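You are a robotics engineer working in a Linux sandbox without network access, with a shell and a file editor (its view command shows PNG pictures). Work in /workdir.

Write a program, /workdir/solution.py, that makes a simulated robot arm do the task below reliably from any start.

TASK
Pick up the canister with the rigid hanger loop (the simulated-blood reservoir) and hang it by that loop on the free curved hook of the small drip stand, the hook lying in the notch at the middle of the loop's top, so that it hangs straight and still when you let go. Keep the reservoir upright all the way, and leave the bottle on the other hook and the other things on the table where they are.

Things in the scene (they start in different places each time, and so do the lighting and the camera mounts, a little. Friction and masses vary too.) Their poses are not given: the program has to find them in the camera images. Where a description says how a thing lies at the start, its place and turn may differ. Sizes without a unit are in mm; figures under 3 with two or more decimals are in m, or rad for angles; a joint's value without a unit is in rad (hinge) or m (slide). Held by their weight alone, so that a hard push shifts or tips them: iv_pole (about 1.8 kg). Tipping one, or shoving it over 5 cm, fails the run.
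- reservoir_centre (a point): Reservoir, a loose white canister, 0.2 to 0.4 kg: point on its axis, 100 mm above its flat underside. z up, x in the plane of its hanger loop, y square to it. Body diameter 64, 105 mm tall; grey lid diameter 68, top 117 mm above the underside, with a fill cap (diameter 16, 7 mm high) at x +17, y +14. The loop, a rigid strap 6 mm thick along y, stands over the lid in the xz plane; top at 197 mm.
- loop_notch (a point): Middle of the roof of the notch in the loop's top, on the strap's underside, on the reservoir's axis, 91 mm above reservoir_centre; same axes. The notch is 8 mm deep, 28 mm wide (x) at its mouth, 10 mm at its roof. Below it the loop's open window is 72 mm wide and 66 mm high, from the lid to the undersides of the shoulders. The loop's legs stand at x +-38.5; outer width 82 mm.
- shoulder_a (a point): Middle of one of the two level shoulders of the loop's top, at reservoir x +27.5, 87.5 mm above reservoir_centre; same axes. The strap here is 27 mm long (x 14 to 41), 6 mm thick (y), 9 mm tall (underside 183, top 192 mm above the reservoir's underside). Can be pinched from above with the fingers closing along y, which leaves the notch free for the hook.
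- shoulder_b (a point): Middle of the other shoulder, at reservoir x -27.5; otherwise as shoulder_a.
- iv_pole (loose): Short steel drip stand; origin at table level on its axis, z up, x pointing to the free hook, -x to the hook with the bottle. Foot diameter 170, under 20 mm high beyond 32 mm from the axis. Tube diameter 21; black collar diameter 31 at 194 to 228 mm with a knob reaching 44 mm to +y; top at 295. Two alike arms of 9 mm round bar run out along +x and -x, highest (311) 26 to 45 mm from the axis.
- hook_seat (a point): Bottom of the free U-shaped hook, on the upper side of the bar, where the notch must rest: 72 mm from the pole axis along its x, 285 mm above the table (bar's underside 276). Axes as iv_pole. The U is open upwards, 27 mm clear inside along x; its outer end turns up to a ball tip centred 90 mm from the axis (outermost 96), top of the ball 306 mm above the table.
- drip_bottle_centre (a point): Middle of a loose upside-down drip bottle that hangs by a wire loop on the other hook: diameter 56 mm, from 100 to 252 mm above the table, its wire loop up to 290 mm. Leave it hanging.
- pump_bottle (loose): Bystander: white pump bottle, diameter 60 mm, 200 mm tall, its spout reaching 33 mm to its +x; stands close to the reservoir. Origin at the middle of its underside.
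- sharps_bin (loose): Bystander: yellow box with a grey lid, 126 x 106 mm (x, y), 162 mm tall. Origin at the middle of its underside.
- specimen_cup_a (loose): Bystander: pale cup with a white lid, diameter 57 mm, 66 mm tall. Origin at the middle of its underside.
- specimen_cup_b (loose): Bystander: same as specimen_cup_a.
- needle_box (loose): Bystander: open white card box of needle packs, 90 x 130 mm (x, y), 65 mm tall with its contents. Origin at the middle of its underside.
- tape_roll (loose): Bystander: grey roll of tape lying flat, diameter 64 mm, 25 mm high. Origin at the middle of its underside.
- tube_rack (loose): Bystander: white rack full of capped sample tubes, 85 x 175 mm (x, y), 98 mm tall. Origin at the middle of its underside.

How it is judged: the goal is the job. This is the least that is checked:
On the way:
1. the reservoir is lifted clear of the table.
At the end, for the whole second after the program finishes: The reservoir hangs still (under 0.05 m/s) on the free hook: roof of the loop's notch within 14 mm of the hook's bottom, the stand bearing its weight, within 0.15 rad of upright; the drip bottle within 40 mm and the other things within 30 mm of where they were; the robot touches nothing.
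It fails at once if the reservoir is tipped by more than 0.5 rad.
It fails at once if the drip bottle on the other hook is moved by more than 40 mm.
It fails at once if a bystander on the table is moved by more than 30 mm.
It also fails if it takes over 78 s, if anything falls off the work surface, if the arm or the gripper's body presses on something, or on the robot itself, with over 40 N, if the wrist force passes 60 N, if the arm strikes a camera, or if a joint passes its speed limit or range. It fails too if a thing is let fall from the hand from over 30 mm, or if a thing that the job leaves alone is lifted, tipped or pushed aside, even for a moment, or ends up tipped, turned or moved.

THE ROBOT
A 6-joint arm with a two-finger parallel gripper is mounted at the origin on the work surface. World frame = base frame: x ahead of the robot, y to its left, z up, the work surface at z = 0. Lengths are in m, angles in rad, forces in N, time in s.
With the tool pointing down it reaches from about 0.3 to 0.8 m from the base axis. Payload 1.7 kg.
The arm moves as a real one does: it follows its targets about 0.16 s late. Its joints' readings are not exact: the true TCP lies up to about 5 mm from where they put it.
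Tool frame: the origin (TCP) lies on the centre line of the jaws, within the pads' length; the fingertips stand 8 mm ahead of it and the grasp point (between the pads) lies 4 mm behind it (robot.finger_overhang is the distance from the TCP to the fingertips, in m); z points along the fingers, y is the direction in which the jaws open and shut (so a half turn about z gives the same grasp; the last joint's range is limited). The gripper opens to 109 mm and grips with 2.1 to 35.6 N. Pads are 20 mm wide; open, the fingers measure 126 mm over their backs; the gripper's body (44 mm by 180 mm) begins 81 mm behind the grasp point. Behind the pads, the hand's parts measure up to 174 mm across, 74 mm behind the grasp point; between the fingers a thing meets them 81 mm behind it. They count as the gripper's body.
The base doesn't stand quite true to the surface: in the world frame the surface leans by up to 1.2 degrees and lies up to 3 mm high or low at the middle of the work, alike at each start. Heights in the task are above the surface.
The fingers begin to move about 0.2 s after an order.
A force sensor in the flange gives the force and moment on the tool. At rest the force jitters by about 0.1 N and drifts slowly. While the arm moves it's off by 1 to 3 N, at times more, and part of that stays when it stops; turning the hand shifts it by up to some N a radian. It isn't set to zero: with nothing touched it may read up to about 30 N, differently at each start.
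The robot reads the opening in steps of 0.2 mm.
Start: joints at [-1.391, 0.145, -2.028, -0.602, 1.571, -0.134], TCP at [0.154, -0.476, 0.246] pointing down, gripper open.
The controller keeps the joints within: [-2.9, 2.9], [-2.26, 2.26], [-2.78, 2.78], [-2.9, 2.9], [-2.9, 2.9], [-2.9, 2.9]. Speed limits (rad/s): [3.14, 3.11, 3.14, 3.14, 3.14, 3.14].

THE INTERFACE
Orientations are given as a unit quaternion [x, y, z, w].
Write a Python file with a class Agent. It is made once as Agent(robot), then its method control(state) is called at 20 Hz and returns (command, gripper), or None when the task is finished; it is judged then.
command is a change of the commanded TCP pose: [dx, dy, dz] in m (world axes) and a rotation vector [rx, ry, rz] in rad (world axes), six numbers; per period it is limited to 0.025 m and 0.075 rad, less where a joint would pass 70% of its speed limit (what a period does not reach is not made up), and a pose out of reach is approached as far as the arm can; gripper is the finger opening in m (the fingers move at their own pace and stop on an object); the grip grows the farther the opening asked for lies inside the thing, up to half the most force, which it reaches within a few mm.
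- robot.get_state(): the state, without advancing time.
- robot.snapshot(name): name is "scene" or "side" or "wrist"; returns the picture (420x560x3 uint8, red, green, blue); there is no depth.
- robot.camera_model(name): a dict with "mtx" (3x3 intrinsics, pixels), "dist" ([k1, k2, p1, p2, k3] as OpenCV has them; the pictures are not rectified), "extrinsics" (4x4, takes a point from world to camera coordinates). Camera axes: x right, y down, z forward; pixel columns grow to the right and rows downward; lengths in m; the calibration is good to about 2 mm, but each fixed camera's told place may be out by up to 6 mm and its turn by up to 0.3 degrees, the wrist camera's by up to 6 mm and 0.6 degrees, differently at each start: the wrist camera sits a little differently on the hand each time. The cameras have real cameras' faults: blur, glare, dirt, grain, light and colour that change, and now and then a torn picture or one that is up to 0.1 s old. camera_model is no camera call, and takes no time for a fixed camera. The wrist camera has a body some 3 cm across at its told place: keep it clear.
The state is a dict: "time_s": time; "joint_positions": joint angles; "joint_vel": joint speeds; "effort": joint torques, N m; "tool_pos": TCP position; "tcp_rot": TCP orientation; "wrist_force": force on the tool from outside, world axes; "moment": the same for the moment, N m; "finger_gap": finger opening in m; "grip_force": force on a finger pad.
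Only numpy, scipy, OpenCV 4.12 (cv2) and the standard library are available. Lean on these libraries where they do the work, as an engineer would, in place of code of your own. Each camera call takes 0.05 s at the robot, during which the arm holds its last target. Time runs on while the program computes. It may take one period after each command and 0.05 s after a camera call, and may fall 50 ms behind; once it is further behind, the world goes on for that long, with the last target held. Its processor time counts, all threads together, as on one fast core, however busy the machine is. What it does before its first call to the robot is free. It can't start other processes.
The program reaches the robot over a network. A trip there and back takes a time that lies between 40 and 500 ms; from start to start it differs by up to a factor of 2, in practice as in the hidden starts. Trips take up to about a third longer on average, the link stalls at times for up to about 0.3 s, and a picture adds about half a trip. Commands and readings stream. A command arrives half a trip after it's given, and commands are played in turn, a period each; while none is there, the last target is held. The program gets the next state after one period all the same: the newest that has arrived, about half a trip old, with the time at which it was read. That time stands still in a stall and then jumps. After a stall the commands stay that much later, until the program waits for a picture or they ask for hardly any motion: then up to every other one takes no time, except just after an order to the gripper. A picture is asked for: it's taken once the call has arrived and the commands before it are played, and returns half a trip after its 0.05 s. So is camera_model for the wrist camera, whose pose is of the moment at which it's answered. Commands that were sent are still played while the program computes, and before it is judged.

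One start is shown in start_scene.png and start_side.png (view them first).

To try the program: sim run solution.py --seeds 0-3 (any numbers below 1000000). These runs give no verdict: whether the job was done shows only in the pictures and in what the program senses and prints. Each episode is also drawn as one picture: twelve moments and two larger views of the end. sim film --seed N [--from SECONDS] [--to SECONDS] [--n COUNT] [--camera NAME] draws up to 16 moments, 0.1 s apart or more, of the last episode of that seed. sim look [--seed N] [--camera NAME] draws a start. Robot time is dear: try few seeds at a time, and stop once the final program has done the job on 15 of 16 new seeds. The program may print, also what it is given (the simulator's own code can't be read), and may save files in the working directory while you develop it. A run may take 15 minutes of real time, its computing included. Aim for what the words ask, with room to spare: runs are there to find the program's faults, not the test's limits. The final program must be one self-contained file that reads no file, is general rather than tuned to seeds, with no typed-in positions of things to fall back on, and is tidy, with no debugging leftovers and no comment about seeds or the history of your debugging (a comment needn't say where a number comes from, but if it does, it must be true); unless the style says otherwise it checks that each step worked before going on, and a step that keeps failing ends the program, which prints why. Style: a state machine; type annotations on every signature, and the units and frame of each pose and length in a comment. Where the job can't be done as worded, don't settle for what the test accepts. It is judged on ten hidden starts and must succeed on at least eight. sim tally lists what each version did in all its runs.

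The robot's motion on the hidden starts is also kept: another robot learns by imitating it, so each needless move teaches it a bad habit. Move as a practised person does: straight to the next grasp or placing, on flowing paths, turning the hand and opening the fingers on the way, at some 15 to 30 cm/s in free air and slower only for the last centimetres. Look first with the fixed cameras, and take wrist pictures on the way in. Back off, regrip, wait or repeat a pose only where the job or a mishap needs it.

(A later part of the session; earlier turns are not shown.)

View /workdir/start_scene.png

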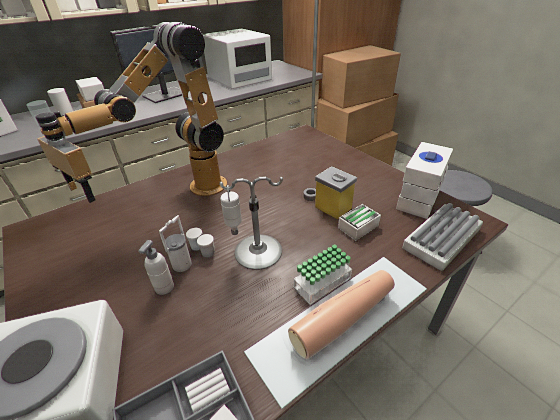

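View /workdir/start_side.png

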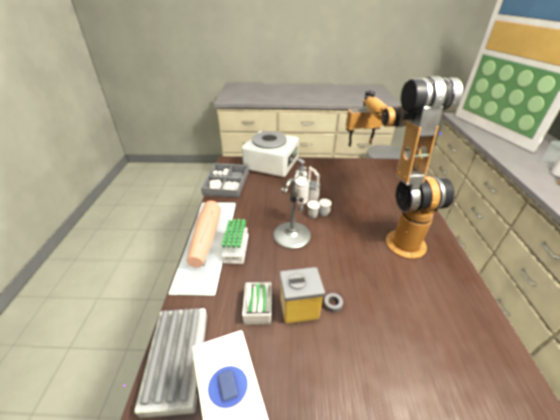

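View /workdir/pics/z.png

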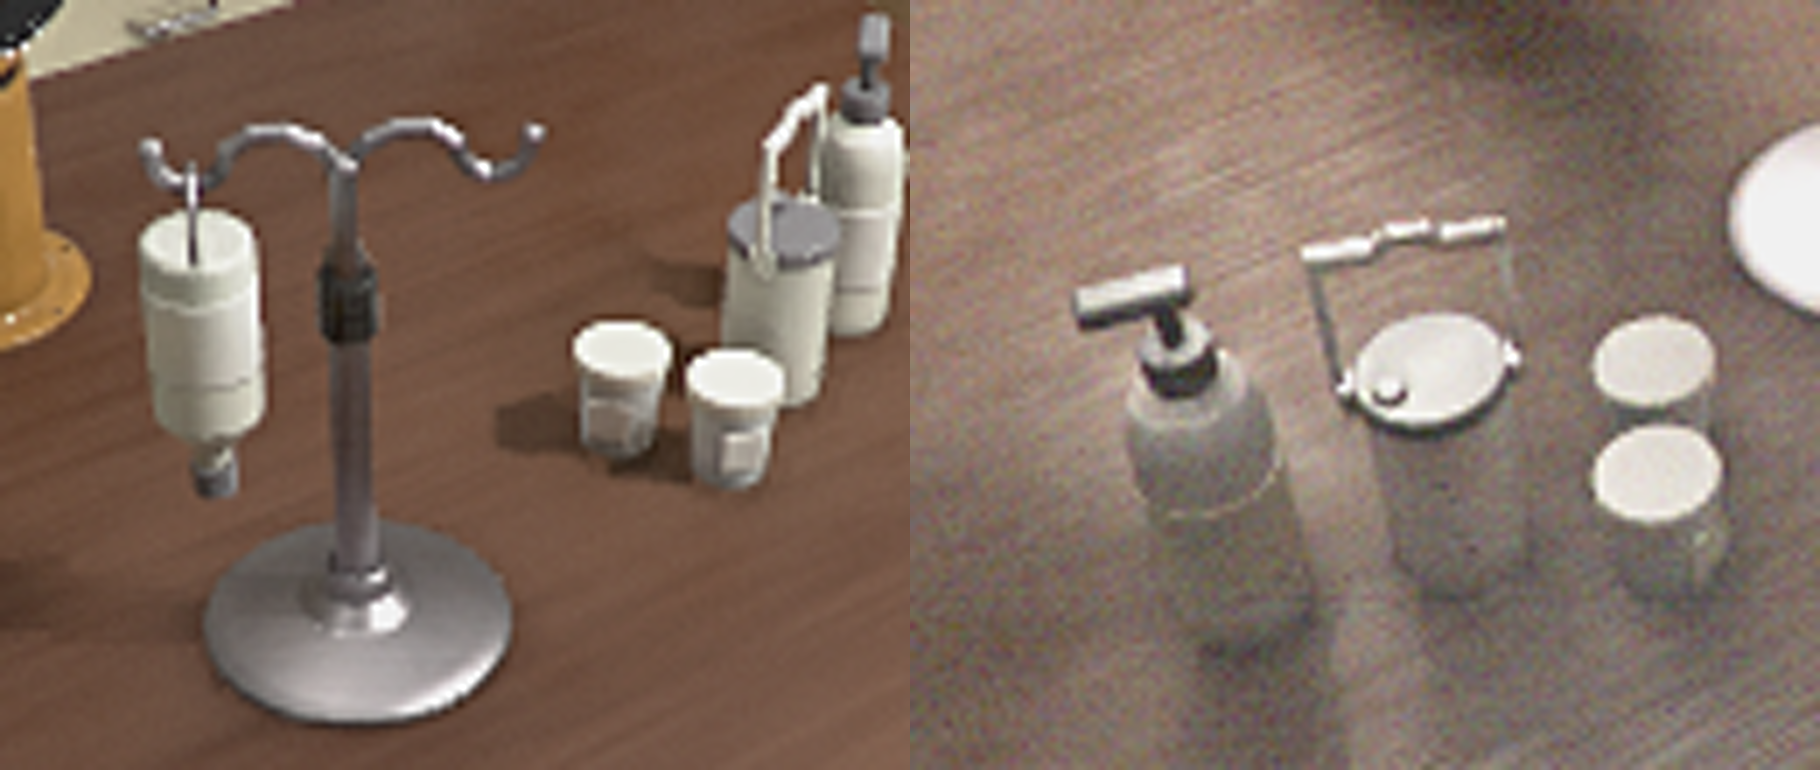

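```bash
cd /workdir; cat > vis.py <<'E'
from __future__ import annotations
import numpy as np, cv2
from scipy.spatial.transform import Rotation
from scipy.optimize import least_squares
from scipy.interpolate import CubicSpline
Array=np.ndarray
cv2.setNumThreads(1)

def sample(image, uv):
    flat=np.ascontiguousarray(uv,np.float32).reshape(-1,uv.shape[-2],2)
    out=cv2.remap(image,flat,None,cv2.INTER_LINEAR,borderMode=cv2.BORDER_CONSTANT)
    return out.reshape(uv.shape[:-1]+image.shape[2:])

class View:
    def __init__(self, image, model, pose=None):
        self.mtx=np.asarray(model['mtx'],float)
        self.pose=np.linalg.inv(model['extrinsics']) if pose is None else pose
        self.image=cv2.undistort(image,self.mtx,np.asarray(model['dist'],float))
        rgb=self.image.astype(np.float32)
        log=np.log(cv2.GaussianBlur(rgb,(0,0),0.7)+0.35*float(np.median(rgb))+4)
        self.shade=cv2.merge([log.mean(axis=2),cv2.GaussianBlur(log[...,2]-log[...,0],(0,0),1.0)*1.5])
        gx=cv2.Sobel(self.shade,cv2.CV_32F,1,0,scale=1/8); gy=cv2.Sobel(self.shade,cv2.CV_32F,0,1,scale=1/8)
        xx,yy,xy=(gx*gx).sum(2),(gy*gy).sum(2),(gx*gy).sum(2)
        norm=xx+yy+0.03**2+2*np.median(xx+yy)
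        self.grain=cv2.merge([(xx-yy)/norm,2*xy/norm])
    def project(self,p):
        m=(self.mtx@np.linalg.inv(self.pose)[:3]).astype(p.dtype)
        h=p@m[:,:3].T+m[:,3]
        return h[...,:2]/np.maximum(h[...,2:],1e-3)
    def support(self,p,t,blur):
        uv=self.project(p); d=self.project(p+1e-3*t)-uv
        g=sample(cv2.GaussianBlur(self.grain,(0,0),blur),uv)
        dx,dy=d[...,0],d[...,1]
        return -(g[...,0]*(dx*dx-dy*dy)+g[...,1]*2*dx*dy)/(dx*dx+dy*dy+1e-9)

# outline rows: point(3), tangent(3); round bodies: x toward the camera
def ring(r,z,a0=-180,a1=180,n=16):
    a=np.radians(a0+(a1-a0)*(np.arange(n)+.5)/n)
    return np.c_[r*np.cos(a),r*np.sin(a),np.full(n,z),-np.sin(a),np.cos(a),np.zeros(n)]
def line(a,b,n):
    a,b=np.array(a,float),np.array(b,float)
    s=(np.arange(n)+.5)/n
    return np.c_[a+s[:,None]*(b-a),np.tile((b-a)/np.linalg.norm(b-a),(n,1))]
def flanks(r,z0,z1,n):
    return np.vstack([line((0,s*r,z0),(0,s*r,z1),n) for s in(-1,1)])
def placed(o,xy,yaw):
    c,s=np.cos(yaw)[:,None].astype(np.float32),np.sin(yaw)[:,None].astype(np.float32)
    o=o.astype(np.float32); xy=xy.astype(np.float32)
    z=np.zeros_like(c)
    p=np.stack([c*o[:,0]-s*o[:,1]+xy[:,:1],s*o[:,0]+c*o[:,1]+xy[:,1:2],z+o[:,2]],-1)
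    t=np.stack([c*o[:,3]-s*o[:,4],s*o[:,3]+c*o[:,4],z+o[:,5]],-1)
    return p,t
def facing(v,xy):
    d=v.pose[:2,3]-xy
    return np.arctan2(d[:,1],d[:,0])
CAN=np.vstack([ring(.034,.117,n=14),ring(.034,.105,-70,70,6),flanks(.032,.005,.105,6),ring(.032,0.,-80,80,6)])
PUMP=np.vstack([flanks(.030,.005,.135,8),ring(.030,0.,-80,80,6),flanks(.012,.158,.175,2),line((0,.028,.14),(0,.016,.157),2),line((0,-.028,.14),(0,-.016,.157),2)])
POLE=np.vstack([ring(.085,.004,n=24),flanks(.0105,.05,.19,6),flanks(.0155,.196,.226,2)])
DRIP=np.vstack([flanks(.028,.15,.245,7),ring(.027,.252,90,270,6),ring(.028,.14,-70,70,4),flanks(.010,.10,.12,1)])
ARM=CubicSpline(np.arange(9),np.array([(4,291),(16,301.5),(35,306.5),(49,301),(55,291),(61,283),(72,280.5),(85,286),(90,300)])/1000)
def bar(c,t,r,eye):
    n=np.cross(t,c-eye); n/=np.linalg.norm(n,axis=-1,keepdims=True)+1e-9
    return np.concatenate([c+r*n,c-r*n],-2),np.concatenate([t,t],-2)
s=np.linspace(.5,7.8,12); a=ARM(s); d=ARM(s,1); d/=np.linalg.norm(d,axis=1,keepdims=True)
ARMS=np.vstack([np.c_[k*a[:,0],0*s,a[:,1],k*d[:,0],0*s,d[:,1]] for k in (1,-1)])
LOOP=np.vstack([line((-.041,0,.189),(.041,0,.189),8)]+[line((k*.0385,0,.122),(k*.0385,0,.185),4) for k in(1,-1)])
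def round_score(v,o,xy,blur):
    return v.support(*placed(o,xy,facing(v,xy)),blur).mean(-1)
def bar_score(v,o,r,xy,yaw,blur):
    p,t=placed(o,xy,yaw)
    return v.support(*bar(p,t,r,v.pose[:3,3].astype(np.float32)),blur).mean(-1)
def grid(xs,ys): return np.stack(np.meshgrid(xs,ys,indexing='ij'),-1).reshape(-1,2)
def peaks(views,o,count):
    xs,ys=np.arange(.24,.82,.007),np.arange(-.52,.52,.007)
    g=grid(xs,ys)
    tot=sum(cv2.dilate(round_score(v,o,g,1.0).reshape(len(xs),-1),np.ones((3,3))) for v in views)
    tot=cv2.GaussianBlur(tot,(0,0),.8).ravel(); out=[]
    for _ in range(count):
        k=tot.argmax(); out.append(g[k]); tot[np.linalg.norm(g-g[k],axis=1)<.03]=-9
    return out
def settle(v,o,xy):
    r=np.arange(-.015,.0151,.002); g=xy+grid(r,r)
    s=round_score(v,o,g,.5); return g[s.argmax()],s.max()
def find_stand(views):
    best=[]
    yaws=np.radians(np.arange(-180,180,3.))
    for xy in peaks(views,POLE,2):
        tot=0;ps=[]
        for v in views:
            p,s=settle(v,POLE,xy); ps.append(p)
            b=p-.072*np.c_[np.cos(yaws),np.sin(yaws)]
            tot=tot+s+.5*round_score(v,DRIP,b,.8)+.5*bar_score(v,ARMS,.005,np.tile(p,(len(yaws),1)),yaws,.6)
        k=tot.argmax(); alt=tot[np.cos(yaws-yaws[k])<.8].max()
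        best.append((tot.max(),np.mean(ps,0),yaws[k],tot.max()-alt,ps))
    return sorted(best,key=lambda b:-b[0])
def find_can(views,stand):
    best=[]
    yaws=np.radians(np.arange(-90,90,5.))
    for xy in peaks(views,CAN,8):
        if np.linalg.norm(xy-stand)<.11: continue
        tot=0;ps=[]
        for v in views:
            p,s=settle(v,CAN,xy); ps.append(p)
            tot=tot+s+.5*bar_score(v,LOOP,.0045,np.tile(p,(len(yaws),1)),yaws,.6)
        k=tot.argmax(); alt=tot[np.abs(np.cos(yaws-yaws[k]))<.9].max()
        best.append((tot.max(),np.mean(ps,0),yaws[k],tot.max()-alt,ps))
    return sorted(best,key=lambda b:-b[0])
E
cat > t1.py <<'E'
import pickle,glob,time,sys
from vis import *
np.set_printoptions(precision=3,suppress=True)
D=[pickle.load(open(f,'rb')) for f in sorted(glob.glob('data/g*.pkl'))]
rows=[]
for i,d in enumerate(D):
    t=time.process_time()
    V=[View(d[n],d[n+'_m']) for n in('scene','side')]
    S=find_stand(V); C=find_can(V,S[0][1]); t=time.process_time()-t
    s,c=S[0],C[0]
    P=[p for p in peaks(V,PUMP,6) if .06<np.linalg.norm(p-c[1])<.16][:1]
    print(i,'%.2fs'%t,'stand %.2f/%.2f'%(s[0],S[1][0]),s[1],'%d m%.2f'%(np.degrees(s[2]),s[3]),s[4][0]-s[4][1],'| can %.2f/%.2f'%(c[0],C[1][0]),c[1],'%d m%.2f'%(np.degrees(c[2]),c[3]),c[4][0]-c[4][1],'d %.3f'%np.linalg.norm(s[1]-c[1]),[np.r_[np.linalg.norm(p-c[1]),np.linalg.norm(p-s[1])] for p in P])
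    ims=[]
    for k,v in enumerate(V):
        im=cv2.resize(v.image[...,::-1],None,fx=2,fy=2,interpolation=cv2.INTER_CUBIC)
        sp,cp=s[4][k][None],c[4][k][None]; b=sp-.072*np.array([[np.cos(s[2]),np.sin(s[2])]])
        for o,p,y in [(POLE,sp,facing(v,sp)),(ARMS,sp,np.array([s[2]])),(DRIP,b,facing(v,b)),(CAN,cp,facing(v,cp)),(LOOP,cp,np.array([c[2]]))]+[(PUMP,p[None],facing(v,p[None])) for p in P]:
            for u in v.project(placed(o,p,y)[0])[0]: cv2.circle(im,tuple((u*2+.5).round().astype(int)),1,(0,0,255) if o is not PUMP else (255,0,0),-1)
        ims.append(im[260:640,240:800] if k==0 else im[280:720,400:760][:380])
    rows.append(np.hstack(ims))
for h in range(len(rows)//6):
    r=rows[6*h:6*h+6]; cv2.imwrite(f'pics/c{h}.png',np.vstack([np.hstack(r[j:j+2]) for j in(0,2,4)]))
E
OMP_NUM_THREADS=1 OPENBLAS_NUM_THREADS=1 python3 t1.py
```

View /workdir/pics/c0.png

View /workdir/pics/c1.png

```text
0 0.45s stand 2.02/1.61 [0.597 0.078] 87 m0.22 [-0.006  0.004] | can 1.70/1.39 [0.527 0.356] 70 m0.27 [-0.006  0.014] d 0.287 [array([0.098, 0.214])]
1 0.41s stand 2.65/2.21 [0.439 0.034] 59 m0.58 [-0.002  0.004] | can 1.55/1.04 [0.389 0.373] -59 m0.33 [-0.008  0.006] d 0.343 [array([0.092, 0.433])]
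2 0.38s stand 1.87/1.49 [ 0.466 -0.022] -42 m0.32 [-0.01  -0.004] | can 1.28/0.95 [ 0.414 -0.254] -90 m0.32 [ 0.014 -0.016] d 0.238 [array([0.105, 0.342])]
3 0.37s stand 2.44/1.65 [0.413 0.135] 21 m0.71 [-0.014  0.006] | can 1.64/1.16 [ 0.444 -0.26 ] 45 m0.37 [-0.004  0.   ] d 0.396 [array([0.101, 0.461])]
4 0.37s stand 1.98/1.31 [ 0.516 -0.035] -54 m0.33 [-0.01   0.006] | can 1.57/1.53 [0.515 0.262] 85 m0.29 [-0.012  0.026] d 0.297 [array([0.097, 0.202])]
5 0.39s stand 1.93/1.18 [0.459 0.14 ] 3 m0.54 [-0.008  0.002] | can 1.46/0.94 [ 0.594 -0.228] -14 m0.16 [ 0.002 -0.016] d 0.392 [array([0.095, 0.361])]
6 0.39s stand 2.30/1.70 [0.495 0.06 ] -59 m0.34 [-0.012  0.004] | can 1.23/0.99 [0.561 0.372] -50 m0.10 [-0.014  0.016] d 0.319 [array([0.097, 0.386])]
7 0.39s stand 2.14/1.16 [0.459 0.054] -14 m0.36 [-0.006  0.002] | can 1.33/0.93 [ 0.535 -0.225] 70 m0.21 [ 0.004 -0.016] d 0.289 [array([0.09 , 0.206])]
8 0.40s stand 2.35/1.60 [ 0.593 -0.088] 29 m0.52 [0.012 0.002] | can 1.43/0.99 [0.393 0.242] -45 m0.25 [0.012 0.016] d 0.386 [array([0.104, 0.487])]
9 0.38s stand 2.17/1.60 [0.581 0.002] -24 m0.63 [-0.014 -0.01 ] | can 1.60/1.17 [0.509 0.259] -55 m0.32 [-0.01   0.002] d 0.267 [array([0.101, 0.363])]
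10 0.38s stand 2.03/1.84 [0.524 0.022] -72 m0.40 [ 0.002 -0.012] | can 1.73/1.05 [0.496 0.362] 25 m0.29 [-0.004  0.01 ] d 0.341 [array([0.1  , 0.381])]
11 0.39s stand 2.21/1.66 [0.48 0.04] -93 m0.63 [-0.01   0.002] | can 1.76/0.99 [0.439 0.262] 14 m0.35 [-0.014  0.008] d 0.226 [array([0.1  , 0.232])]
```

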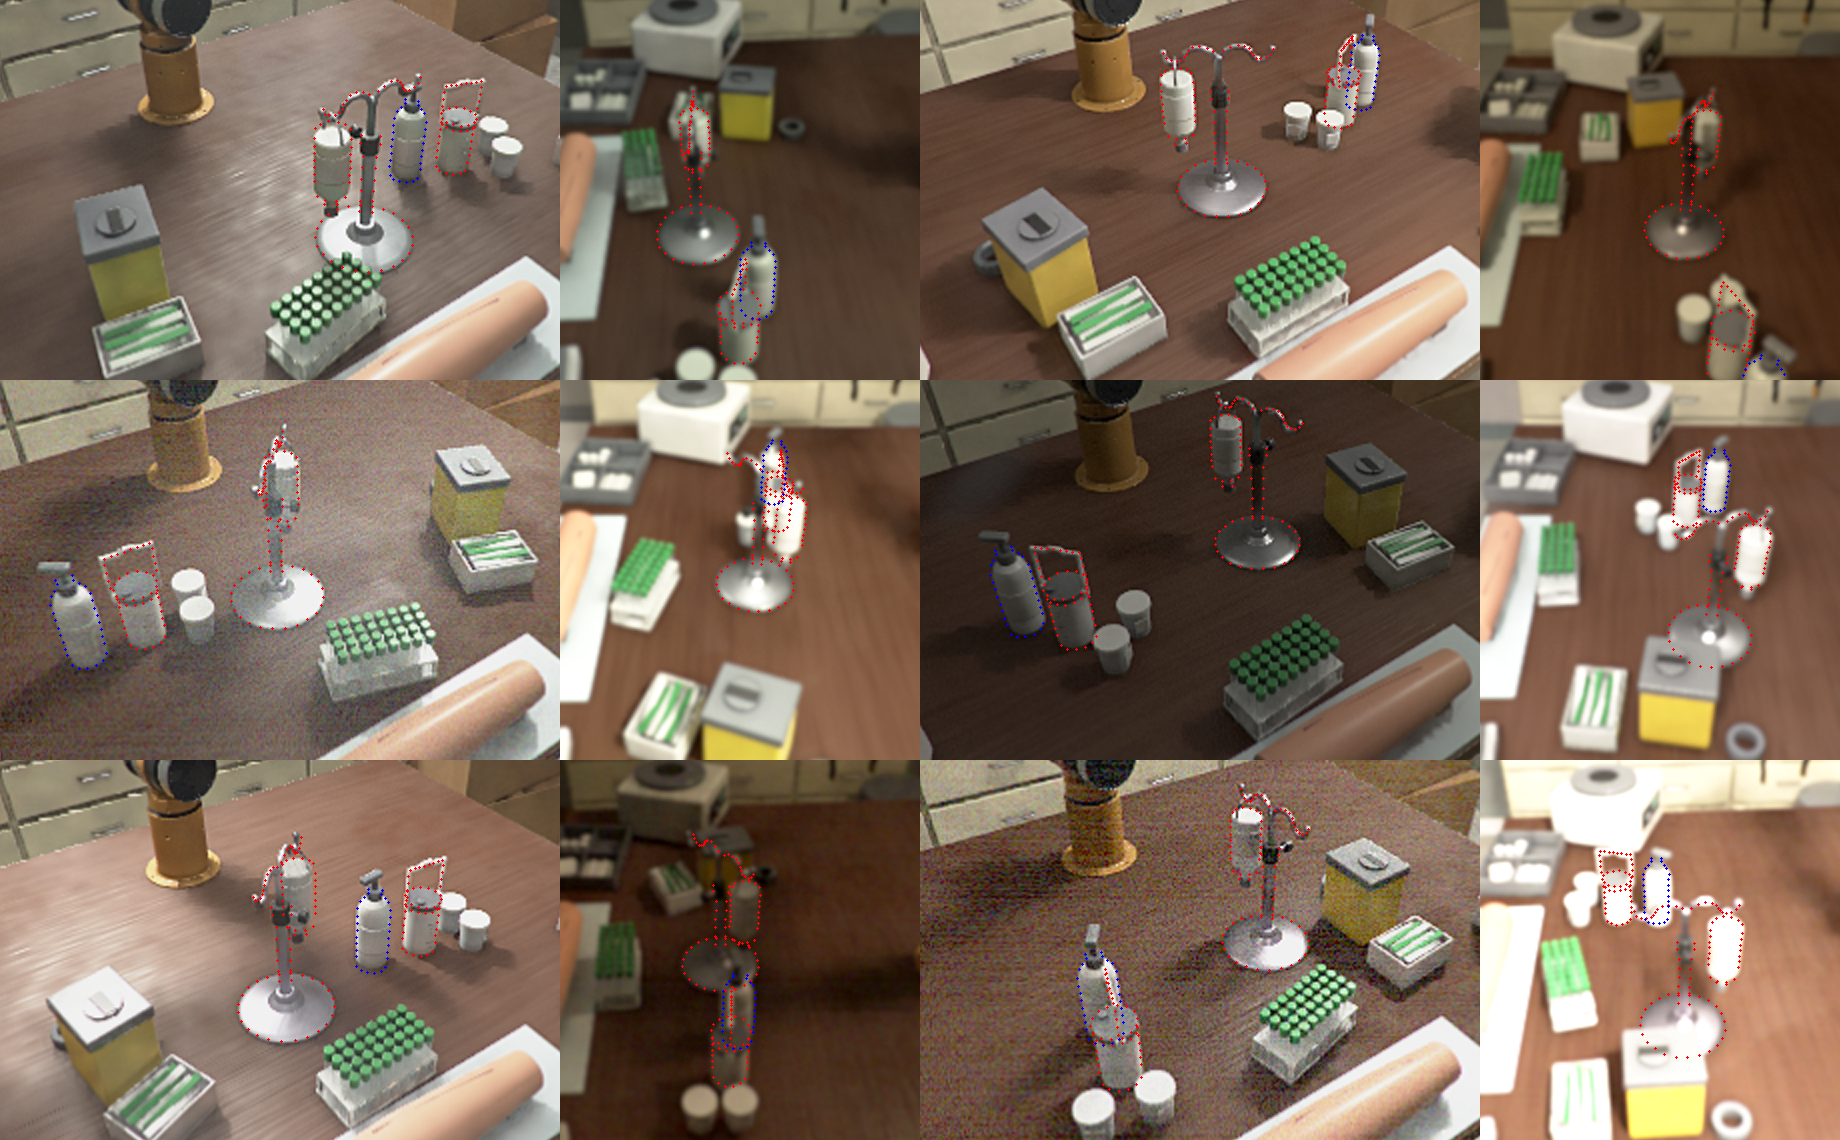

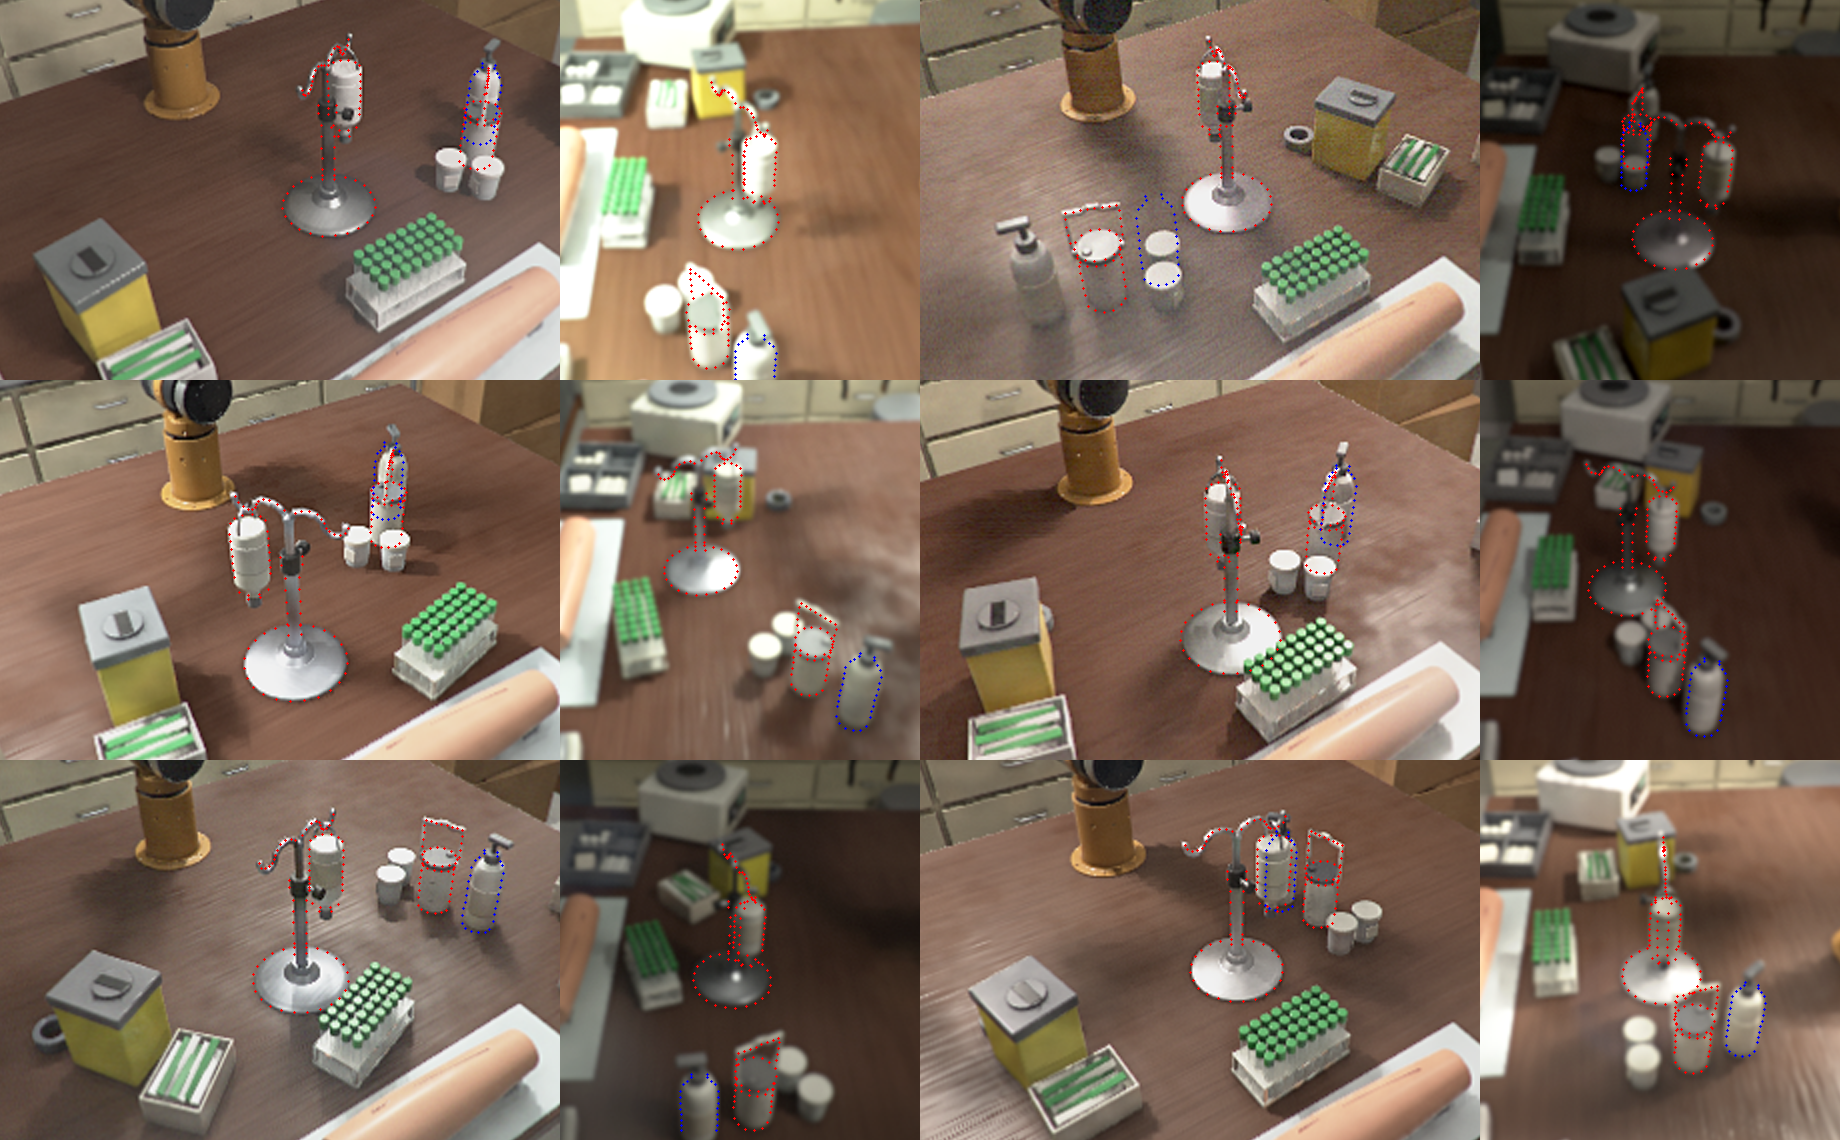

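```bash
cd /workdir; cat > v3.py <<'E'
import pickle,glob
from vis import *
D=[pickle.load(open(f,'rb')) for f in sorted(glob.glob('data/g*.pkl'))]
o=[]
for i in (4,2):
    v=View(D[i]['wrist'],D[i]['wrist_m'])
    im=v.image[220:400,:,::-1].astype(float); im=(255*(im/255)**.7).astype(np.uint8)
    a=cv2.resize(np.hstack([im[:,20:180],im[:,360:520]]),None,fx=6,fy=6,interpolation=cv2.INTER_CUBIC)
    o.append(a[:900])
cv2.imwrite('pics/z.png',np.vstack(o))
X=np.array([[-0.001,-0.9693,-0.2459,0.0695],[1,-0.0013,0.0011,0.0052],[-0.0013,-0.2459,0.9693,-0.1541],[0,0,0,1]])
v.pose=X
print(v.project(np.array([[x,s*.0544,z] for s in(-1,1) for x in(.01,-.01) for z in(.008,-.016)])))
E
python3 v3.py
```

View /workdir/pics/z.png

```text
[[151.30630483 247.88356958]
 [131.29737118 268.54578704]
 [154.9173165  287.24973792]
 [136.09787947 313.22118774]
 [384.60768223 247.55822197]
 [401.15115727 268.15413754]
 [381.72387625 286.90886461]
 [397.30000861 312.80996624]]
```

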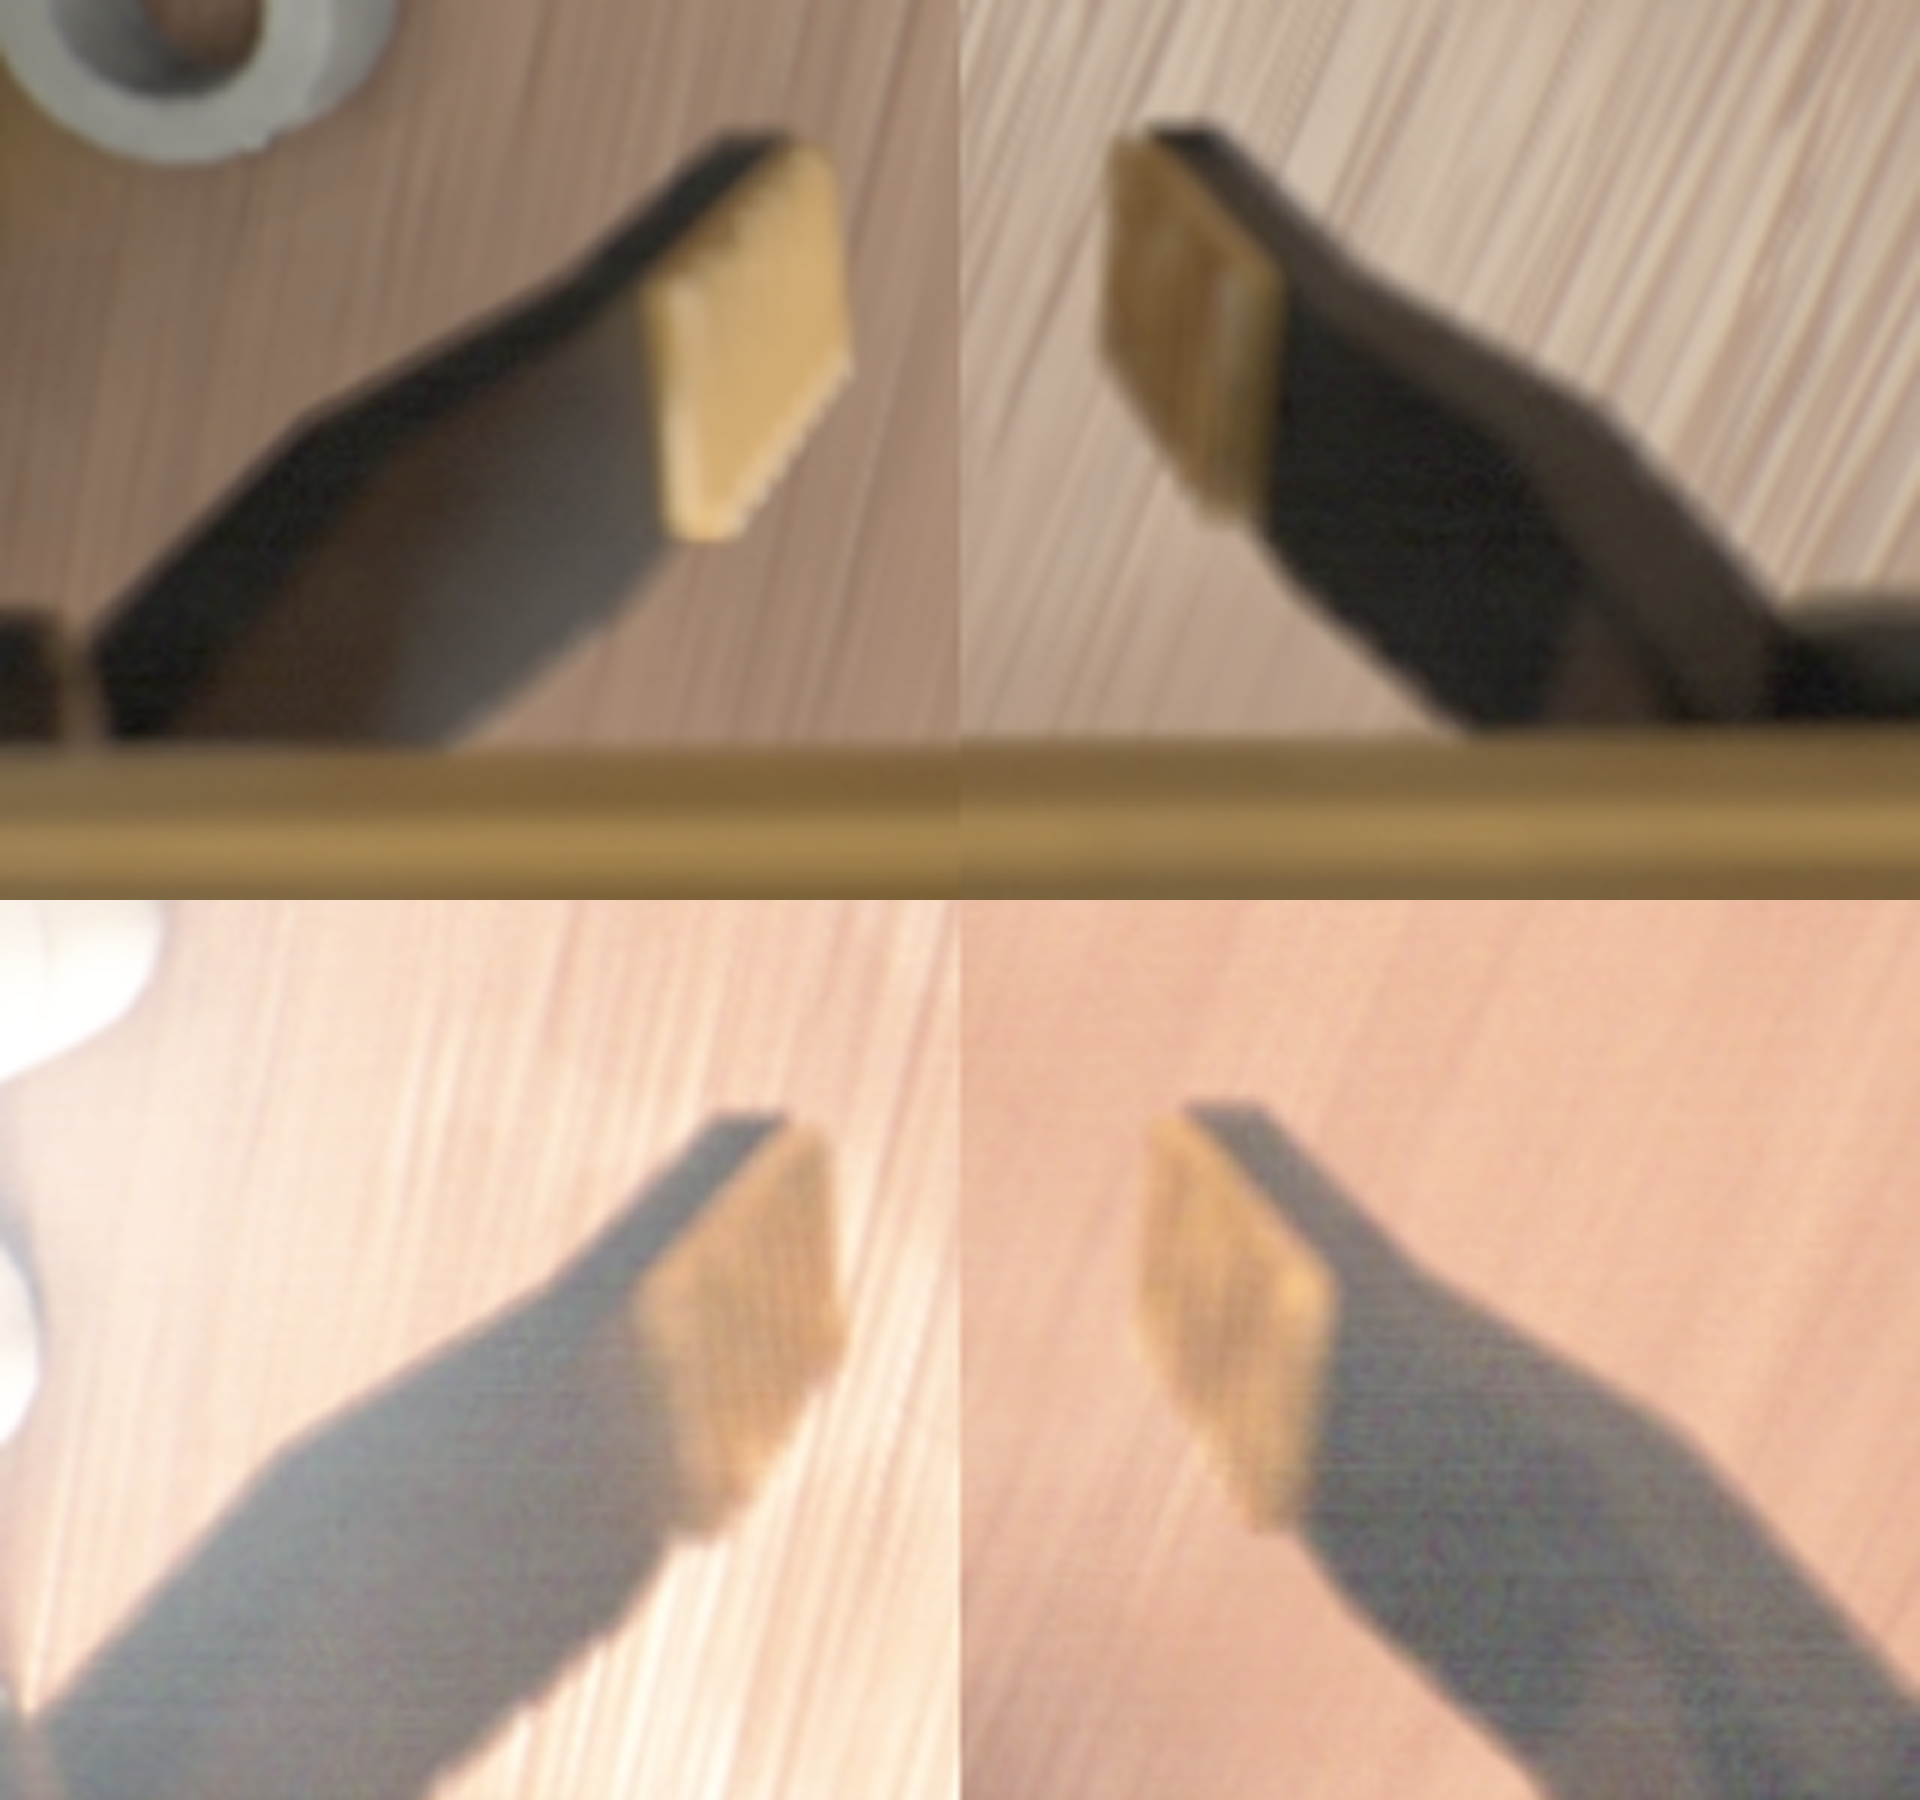

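```bash
cd /workdir; cat >> vis.py <<'E'

def rigid(p):
    m=np.eye(4); m[:3,:3]=Rotation.from_rotvec(p[3:6]).as_matrix(); m[:3,3]=p[:3]; return m
def moved(T,o): return np.c_[o[:,:3]@T[:3,:3].T+T[:3,3],o[:,3:]@T[:3,:3].T]
def edges(v,o,reach):
    uv=v.project(o[:,:3]); t=v.project(o[:,:3]+1e-4*o[:,3:])-uv
    t/=np.linalg.norm(t,axis=1,keepdims=True)+1e-12; n=t[:,::-1]*[1,-1]
    s=np.arange(-reach-1.5,reach+1.51,.5)
    if not hasattr(v,'smooth'): v.smooth=cv2.GaussianBlur(v.image.astype(np.float32),(0,0),.7)
    prof=sum(sample(v.smooth,(uv+k*t)[:,None]+s[:,None]*n[:,None]) for k in(-1.5,0,1.5))/3
    d=prof[:,2:]-prof[:,:-2]
    mean=d.mean(2); g=np.sqrt(mean**2+4*((d-mean[...,None])**2).mean(2)); s=s[1:-1]
    mid=g[:,1:-1]; pk=(mid>=g[:,:-2])&(mid>g[:,2:])
    k=(np.sqrt(mid)*pk*np.exp(-.5*(s[1:-1]/(.8*reach))**2)).argmax(1)+1; i=np.arange(len(k))
    a,b,c=g[i,k-1],g[i,k],g[i,k+1]
    off=s[k]+.25*(a-c)/np.minimum(a-2*b+c,-1e-6)
    h,w=v.image.shape[:2]; m=reach+3
    ok=pk.any(1)&(uv>m).all(1)&(uv<(w-m,h-m)).all(1)
    return uv+np.clip(off,-reach-1,reach+1)[:,None]*n,n,ok*b**2/(b**2+3.**2)
E
cat > fb.py <<'E'
import pickle,glob
from vis import *
np.set_printoptions(precision=2,suppress=True,linewidth=150)
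D=[pickle.load(open(f,'rb')) for f in sorted(glob.glob('data/g*.pkl'))]
d=D[0];T=np.eye(4);T[:3,:3]=Rotation.from_quat(d['state']['tcp_rot']).as_matrix();T[:3,3]=d['state']['tool_pos']
X=np.linalg.inv(T)@np.linalg.inv(d['wrist_m']['extrinsics'])
V=[View(d['wrist'],d['wrist_m'],X) for d in D]
def model(s,gap=.1088):
    # s mm: tip z, back y, C(y,z), D(y,z), E(y,z), pad z0, pad z1, pad half, pad thick, finger half
    zt,yb,cy,cz,dy,dz,ey,ez,p0,p1,ph,pt=s/1000; fh=.0100;o=[]
    for k in(1,-1):
        P=lambda x,y,z:(x,k*(gap/2+y),z)
        def L(a,b,n):
            a,b=np.array(a),np.array(b);o.append(line(a+.08*(b-a),b-.08*(b-a),n))
        L(P(fh,pt+.0005,zt),P(fh,yb-.0005,zt),3)
        L(P(fh,yb,zt),P(fh,cy,cz),8);L(P(fh,cy,cz),P(fh,dy,dz),10);L(P(fh,dy,dz),P(fh,ey,ez),8)
        L(P(ph,0,p0),P(-ph,0,p0),8);L(P(-ph,0,p0),P(-ph,0,p1),6);L(P(-ph,pt,p1),P(ph,pt,p1),8)
    return np.vstack(o)
# start from picture 4
v=V[4]; sh=np.array([158-151.3,245-247.9])
def back(u):
    u=np.array(u)/6+(20,220)-sh; r=X[:3,:3]@np.linalg.inv(v.mtx)@np.r_[u,1]; p=X[:3,3]+r*(.01-X[0,3])/r[0]; return -p[1]*1000-54.4,p[2]*1000
for u in [(785,130),(722,133),(570,268),(300,422),(95,635),(645,290)]: print(np.array(back(u)))
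B,C,Dd,E=[back(u) for u in [(722,133),(570,268),(300,422),(95,635)]]
s0=np.array([8,B[0],*C,*Dd,*E,8,-16,10,2.5]);s=s0.copy()
cams=[]
for v in V:
    o=model(s0); r=np.arange(-7,7.1,1)/1000; g=np.stack(np.meshgrid(r,r,r[::2]),-1).reshape(-1,3)
    sc=v.support(o[None,:,:3]-g[:,None],o[None,:,3:],1.).mean(1); cams.append(np.r_[g[sc.argmax()],0,0,0]); 
cams=np.array(cams)
sig=np.r_[[.003]*3,[.005]*3]
def cam(c):
    Y=X.copy();Y[:3,3]+=c[:3];Y[:3,:3]=Rotation.from_rotvec(c[3:]).as_matrix()@X[:3,:3];return Y
for reach in(5,4,3,2,2):
    M=[]
    for v,c in zip(V,cams): v.pose=cam(c);M.append(edges(v,model(s),reach))
    def res(p):
        o=model(p[:12]);out=[(p[:12]-s0)/np.array([.3,3,3,3,3,3,3,.5,.5,2,.5,1])]
        for v,c,(q,n,w) in zip(V,p[12:].reshape(-1,6),M):
            v.pose=cam(c);out+=[((v.project(o[:,:3])-q)*n).sum(1)*w/.7,c/sig]
        return np.concatenate(out)
    r=least_squares(res,np.r_[s,cams.ravel()],loss='soft_l1',x_scale='jac');s=r.x[:12];cams=r.x[12:].reshape(-1,6)
    print(np.median(np.abs(r.fun))*.7,s)
print(np.c_[cams[:,:3]*1000,np.degrees(cams[:,3:])],cams.mean(0)*1000)
o=[]
for i in (0,2,7):
    v=V[i];v.pose=cam(cams[i]);im=cv2.resize((255*(v.image[...,::-1]/255)**.7).astype(np.uint8),None,fx=4,fy=4,interpolation=cv2.INTER_CUBIC)
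    for u in v.project(model(s)[:,:3]): cv2.circle(im,tuple((u*4+1.5).round().astype(int)),2,(0,255,0),-1)
    o.append(im[940:1450,80:2060])
cv2.imwrite('pics/z.png',np.vstack(o))
E
python3 fb.py
```

View /workdir/pics/z.png

```text
[ 4.93 12.53]
[ 9.68 11.84]
[  9.68 -15.02]
[ 15.26 -37.32]
[ 12.64 -59.32]
[  3.09 -18.69]
0.24649301178831107 [  7.98   8.55   8.73 -20.5   14.55 -41.46  13.05 -59.41   8.29 -16.06  10.14   4.2 ]
0.197675473457808 [  8.03   8.37   8.62 -20.98  14.44 -41.96  12.91 -59.33   8.19 -19.26  10.26   3.46]
0.20201755395967994 [  8.04   8.36   8.6  -20.98  14.44 -42.06  12.9  -59.32   8.17 -20.93  10.24   2.86]
0.19699220887180421 [  8.04   8.35   8.57 -20.95  14.42 -42.1   12.87 -59.32   8.19 -21.45  10.29   2.68]
0.1952245044237673 [  8.04   8.33   8.59 -21.04  14.41 -42.09  12.86 -59.32   8.17 -21.65  10.3    2.63]
[[ 1.73  2.09  0.44 -0.2   0.03 -0.03]
 [-1.   -1.77  2.16 -0.19  0.08  0.04]
 [ 2.83 -3.97  1.28 -0.32 -0.02  0.1 ]
 [ 3.63 -2.6  -1.74  0.06  0.07 -0.42]
 [-1.84 -1.65 -4.85 -0.02  0.06  0.06]
 [-4.29 -2.76 -2.08  0.15 -0.24 -0.3 ]
 [-0.84  0.56  1.03 -0.05  0.19  0.23]
 [-0.43 -2.85  3.69  0.04  0.09  0.16]
 [ 0.84  0.87  0.52  0.32  0.   -0.42]
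 [ 0.67 -3.95  2.01 -0.03 -0.59 -0.11]
 [ 3.17  1.99 -3.23 -0.2  -0.13  0.04]
 [ 4.54 -1.87 -1.97  0.58 -0.16 -0.18]] [ 0.75 -1.33 -0.23  0.19 -0.92 -1.2 ]
```

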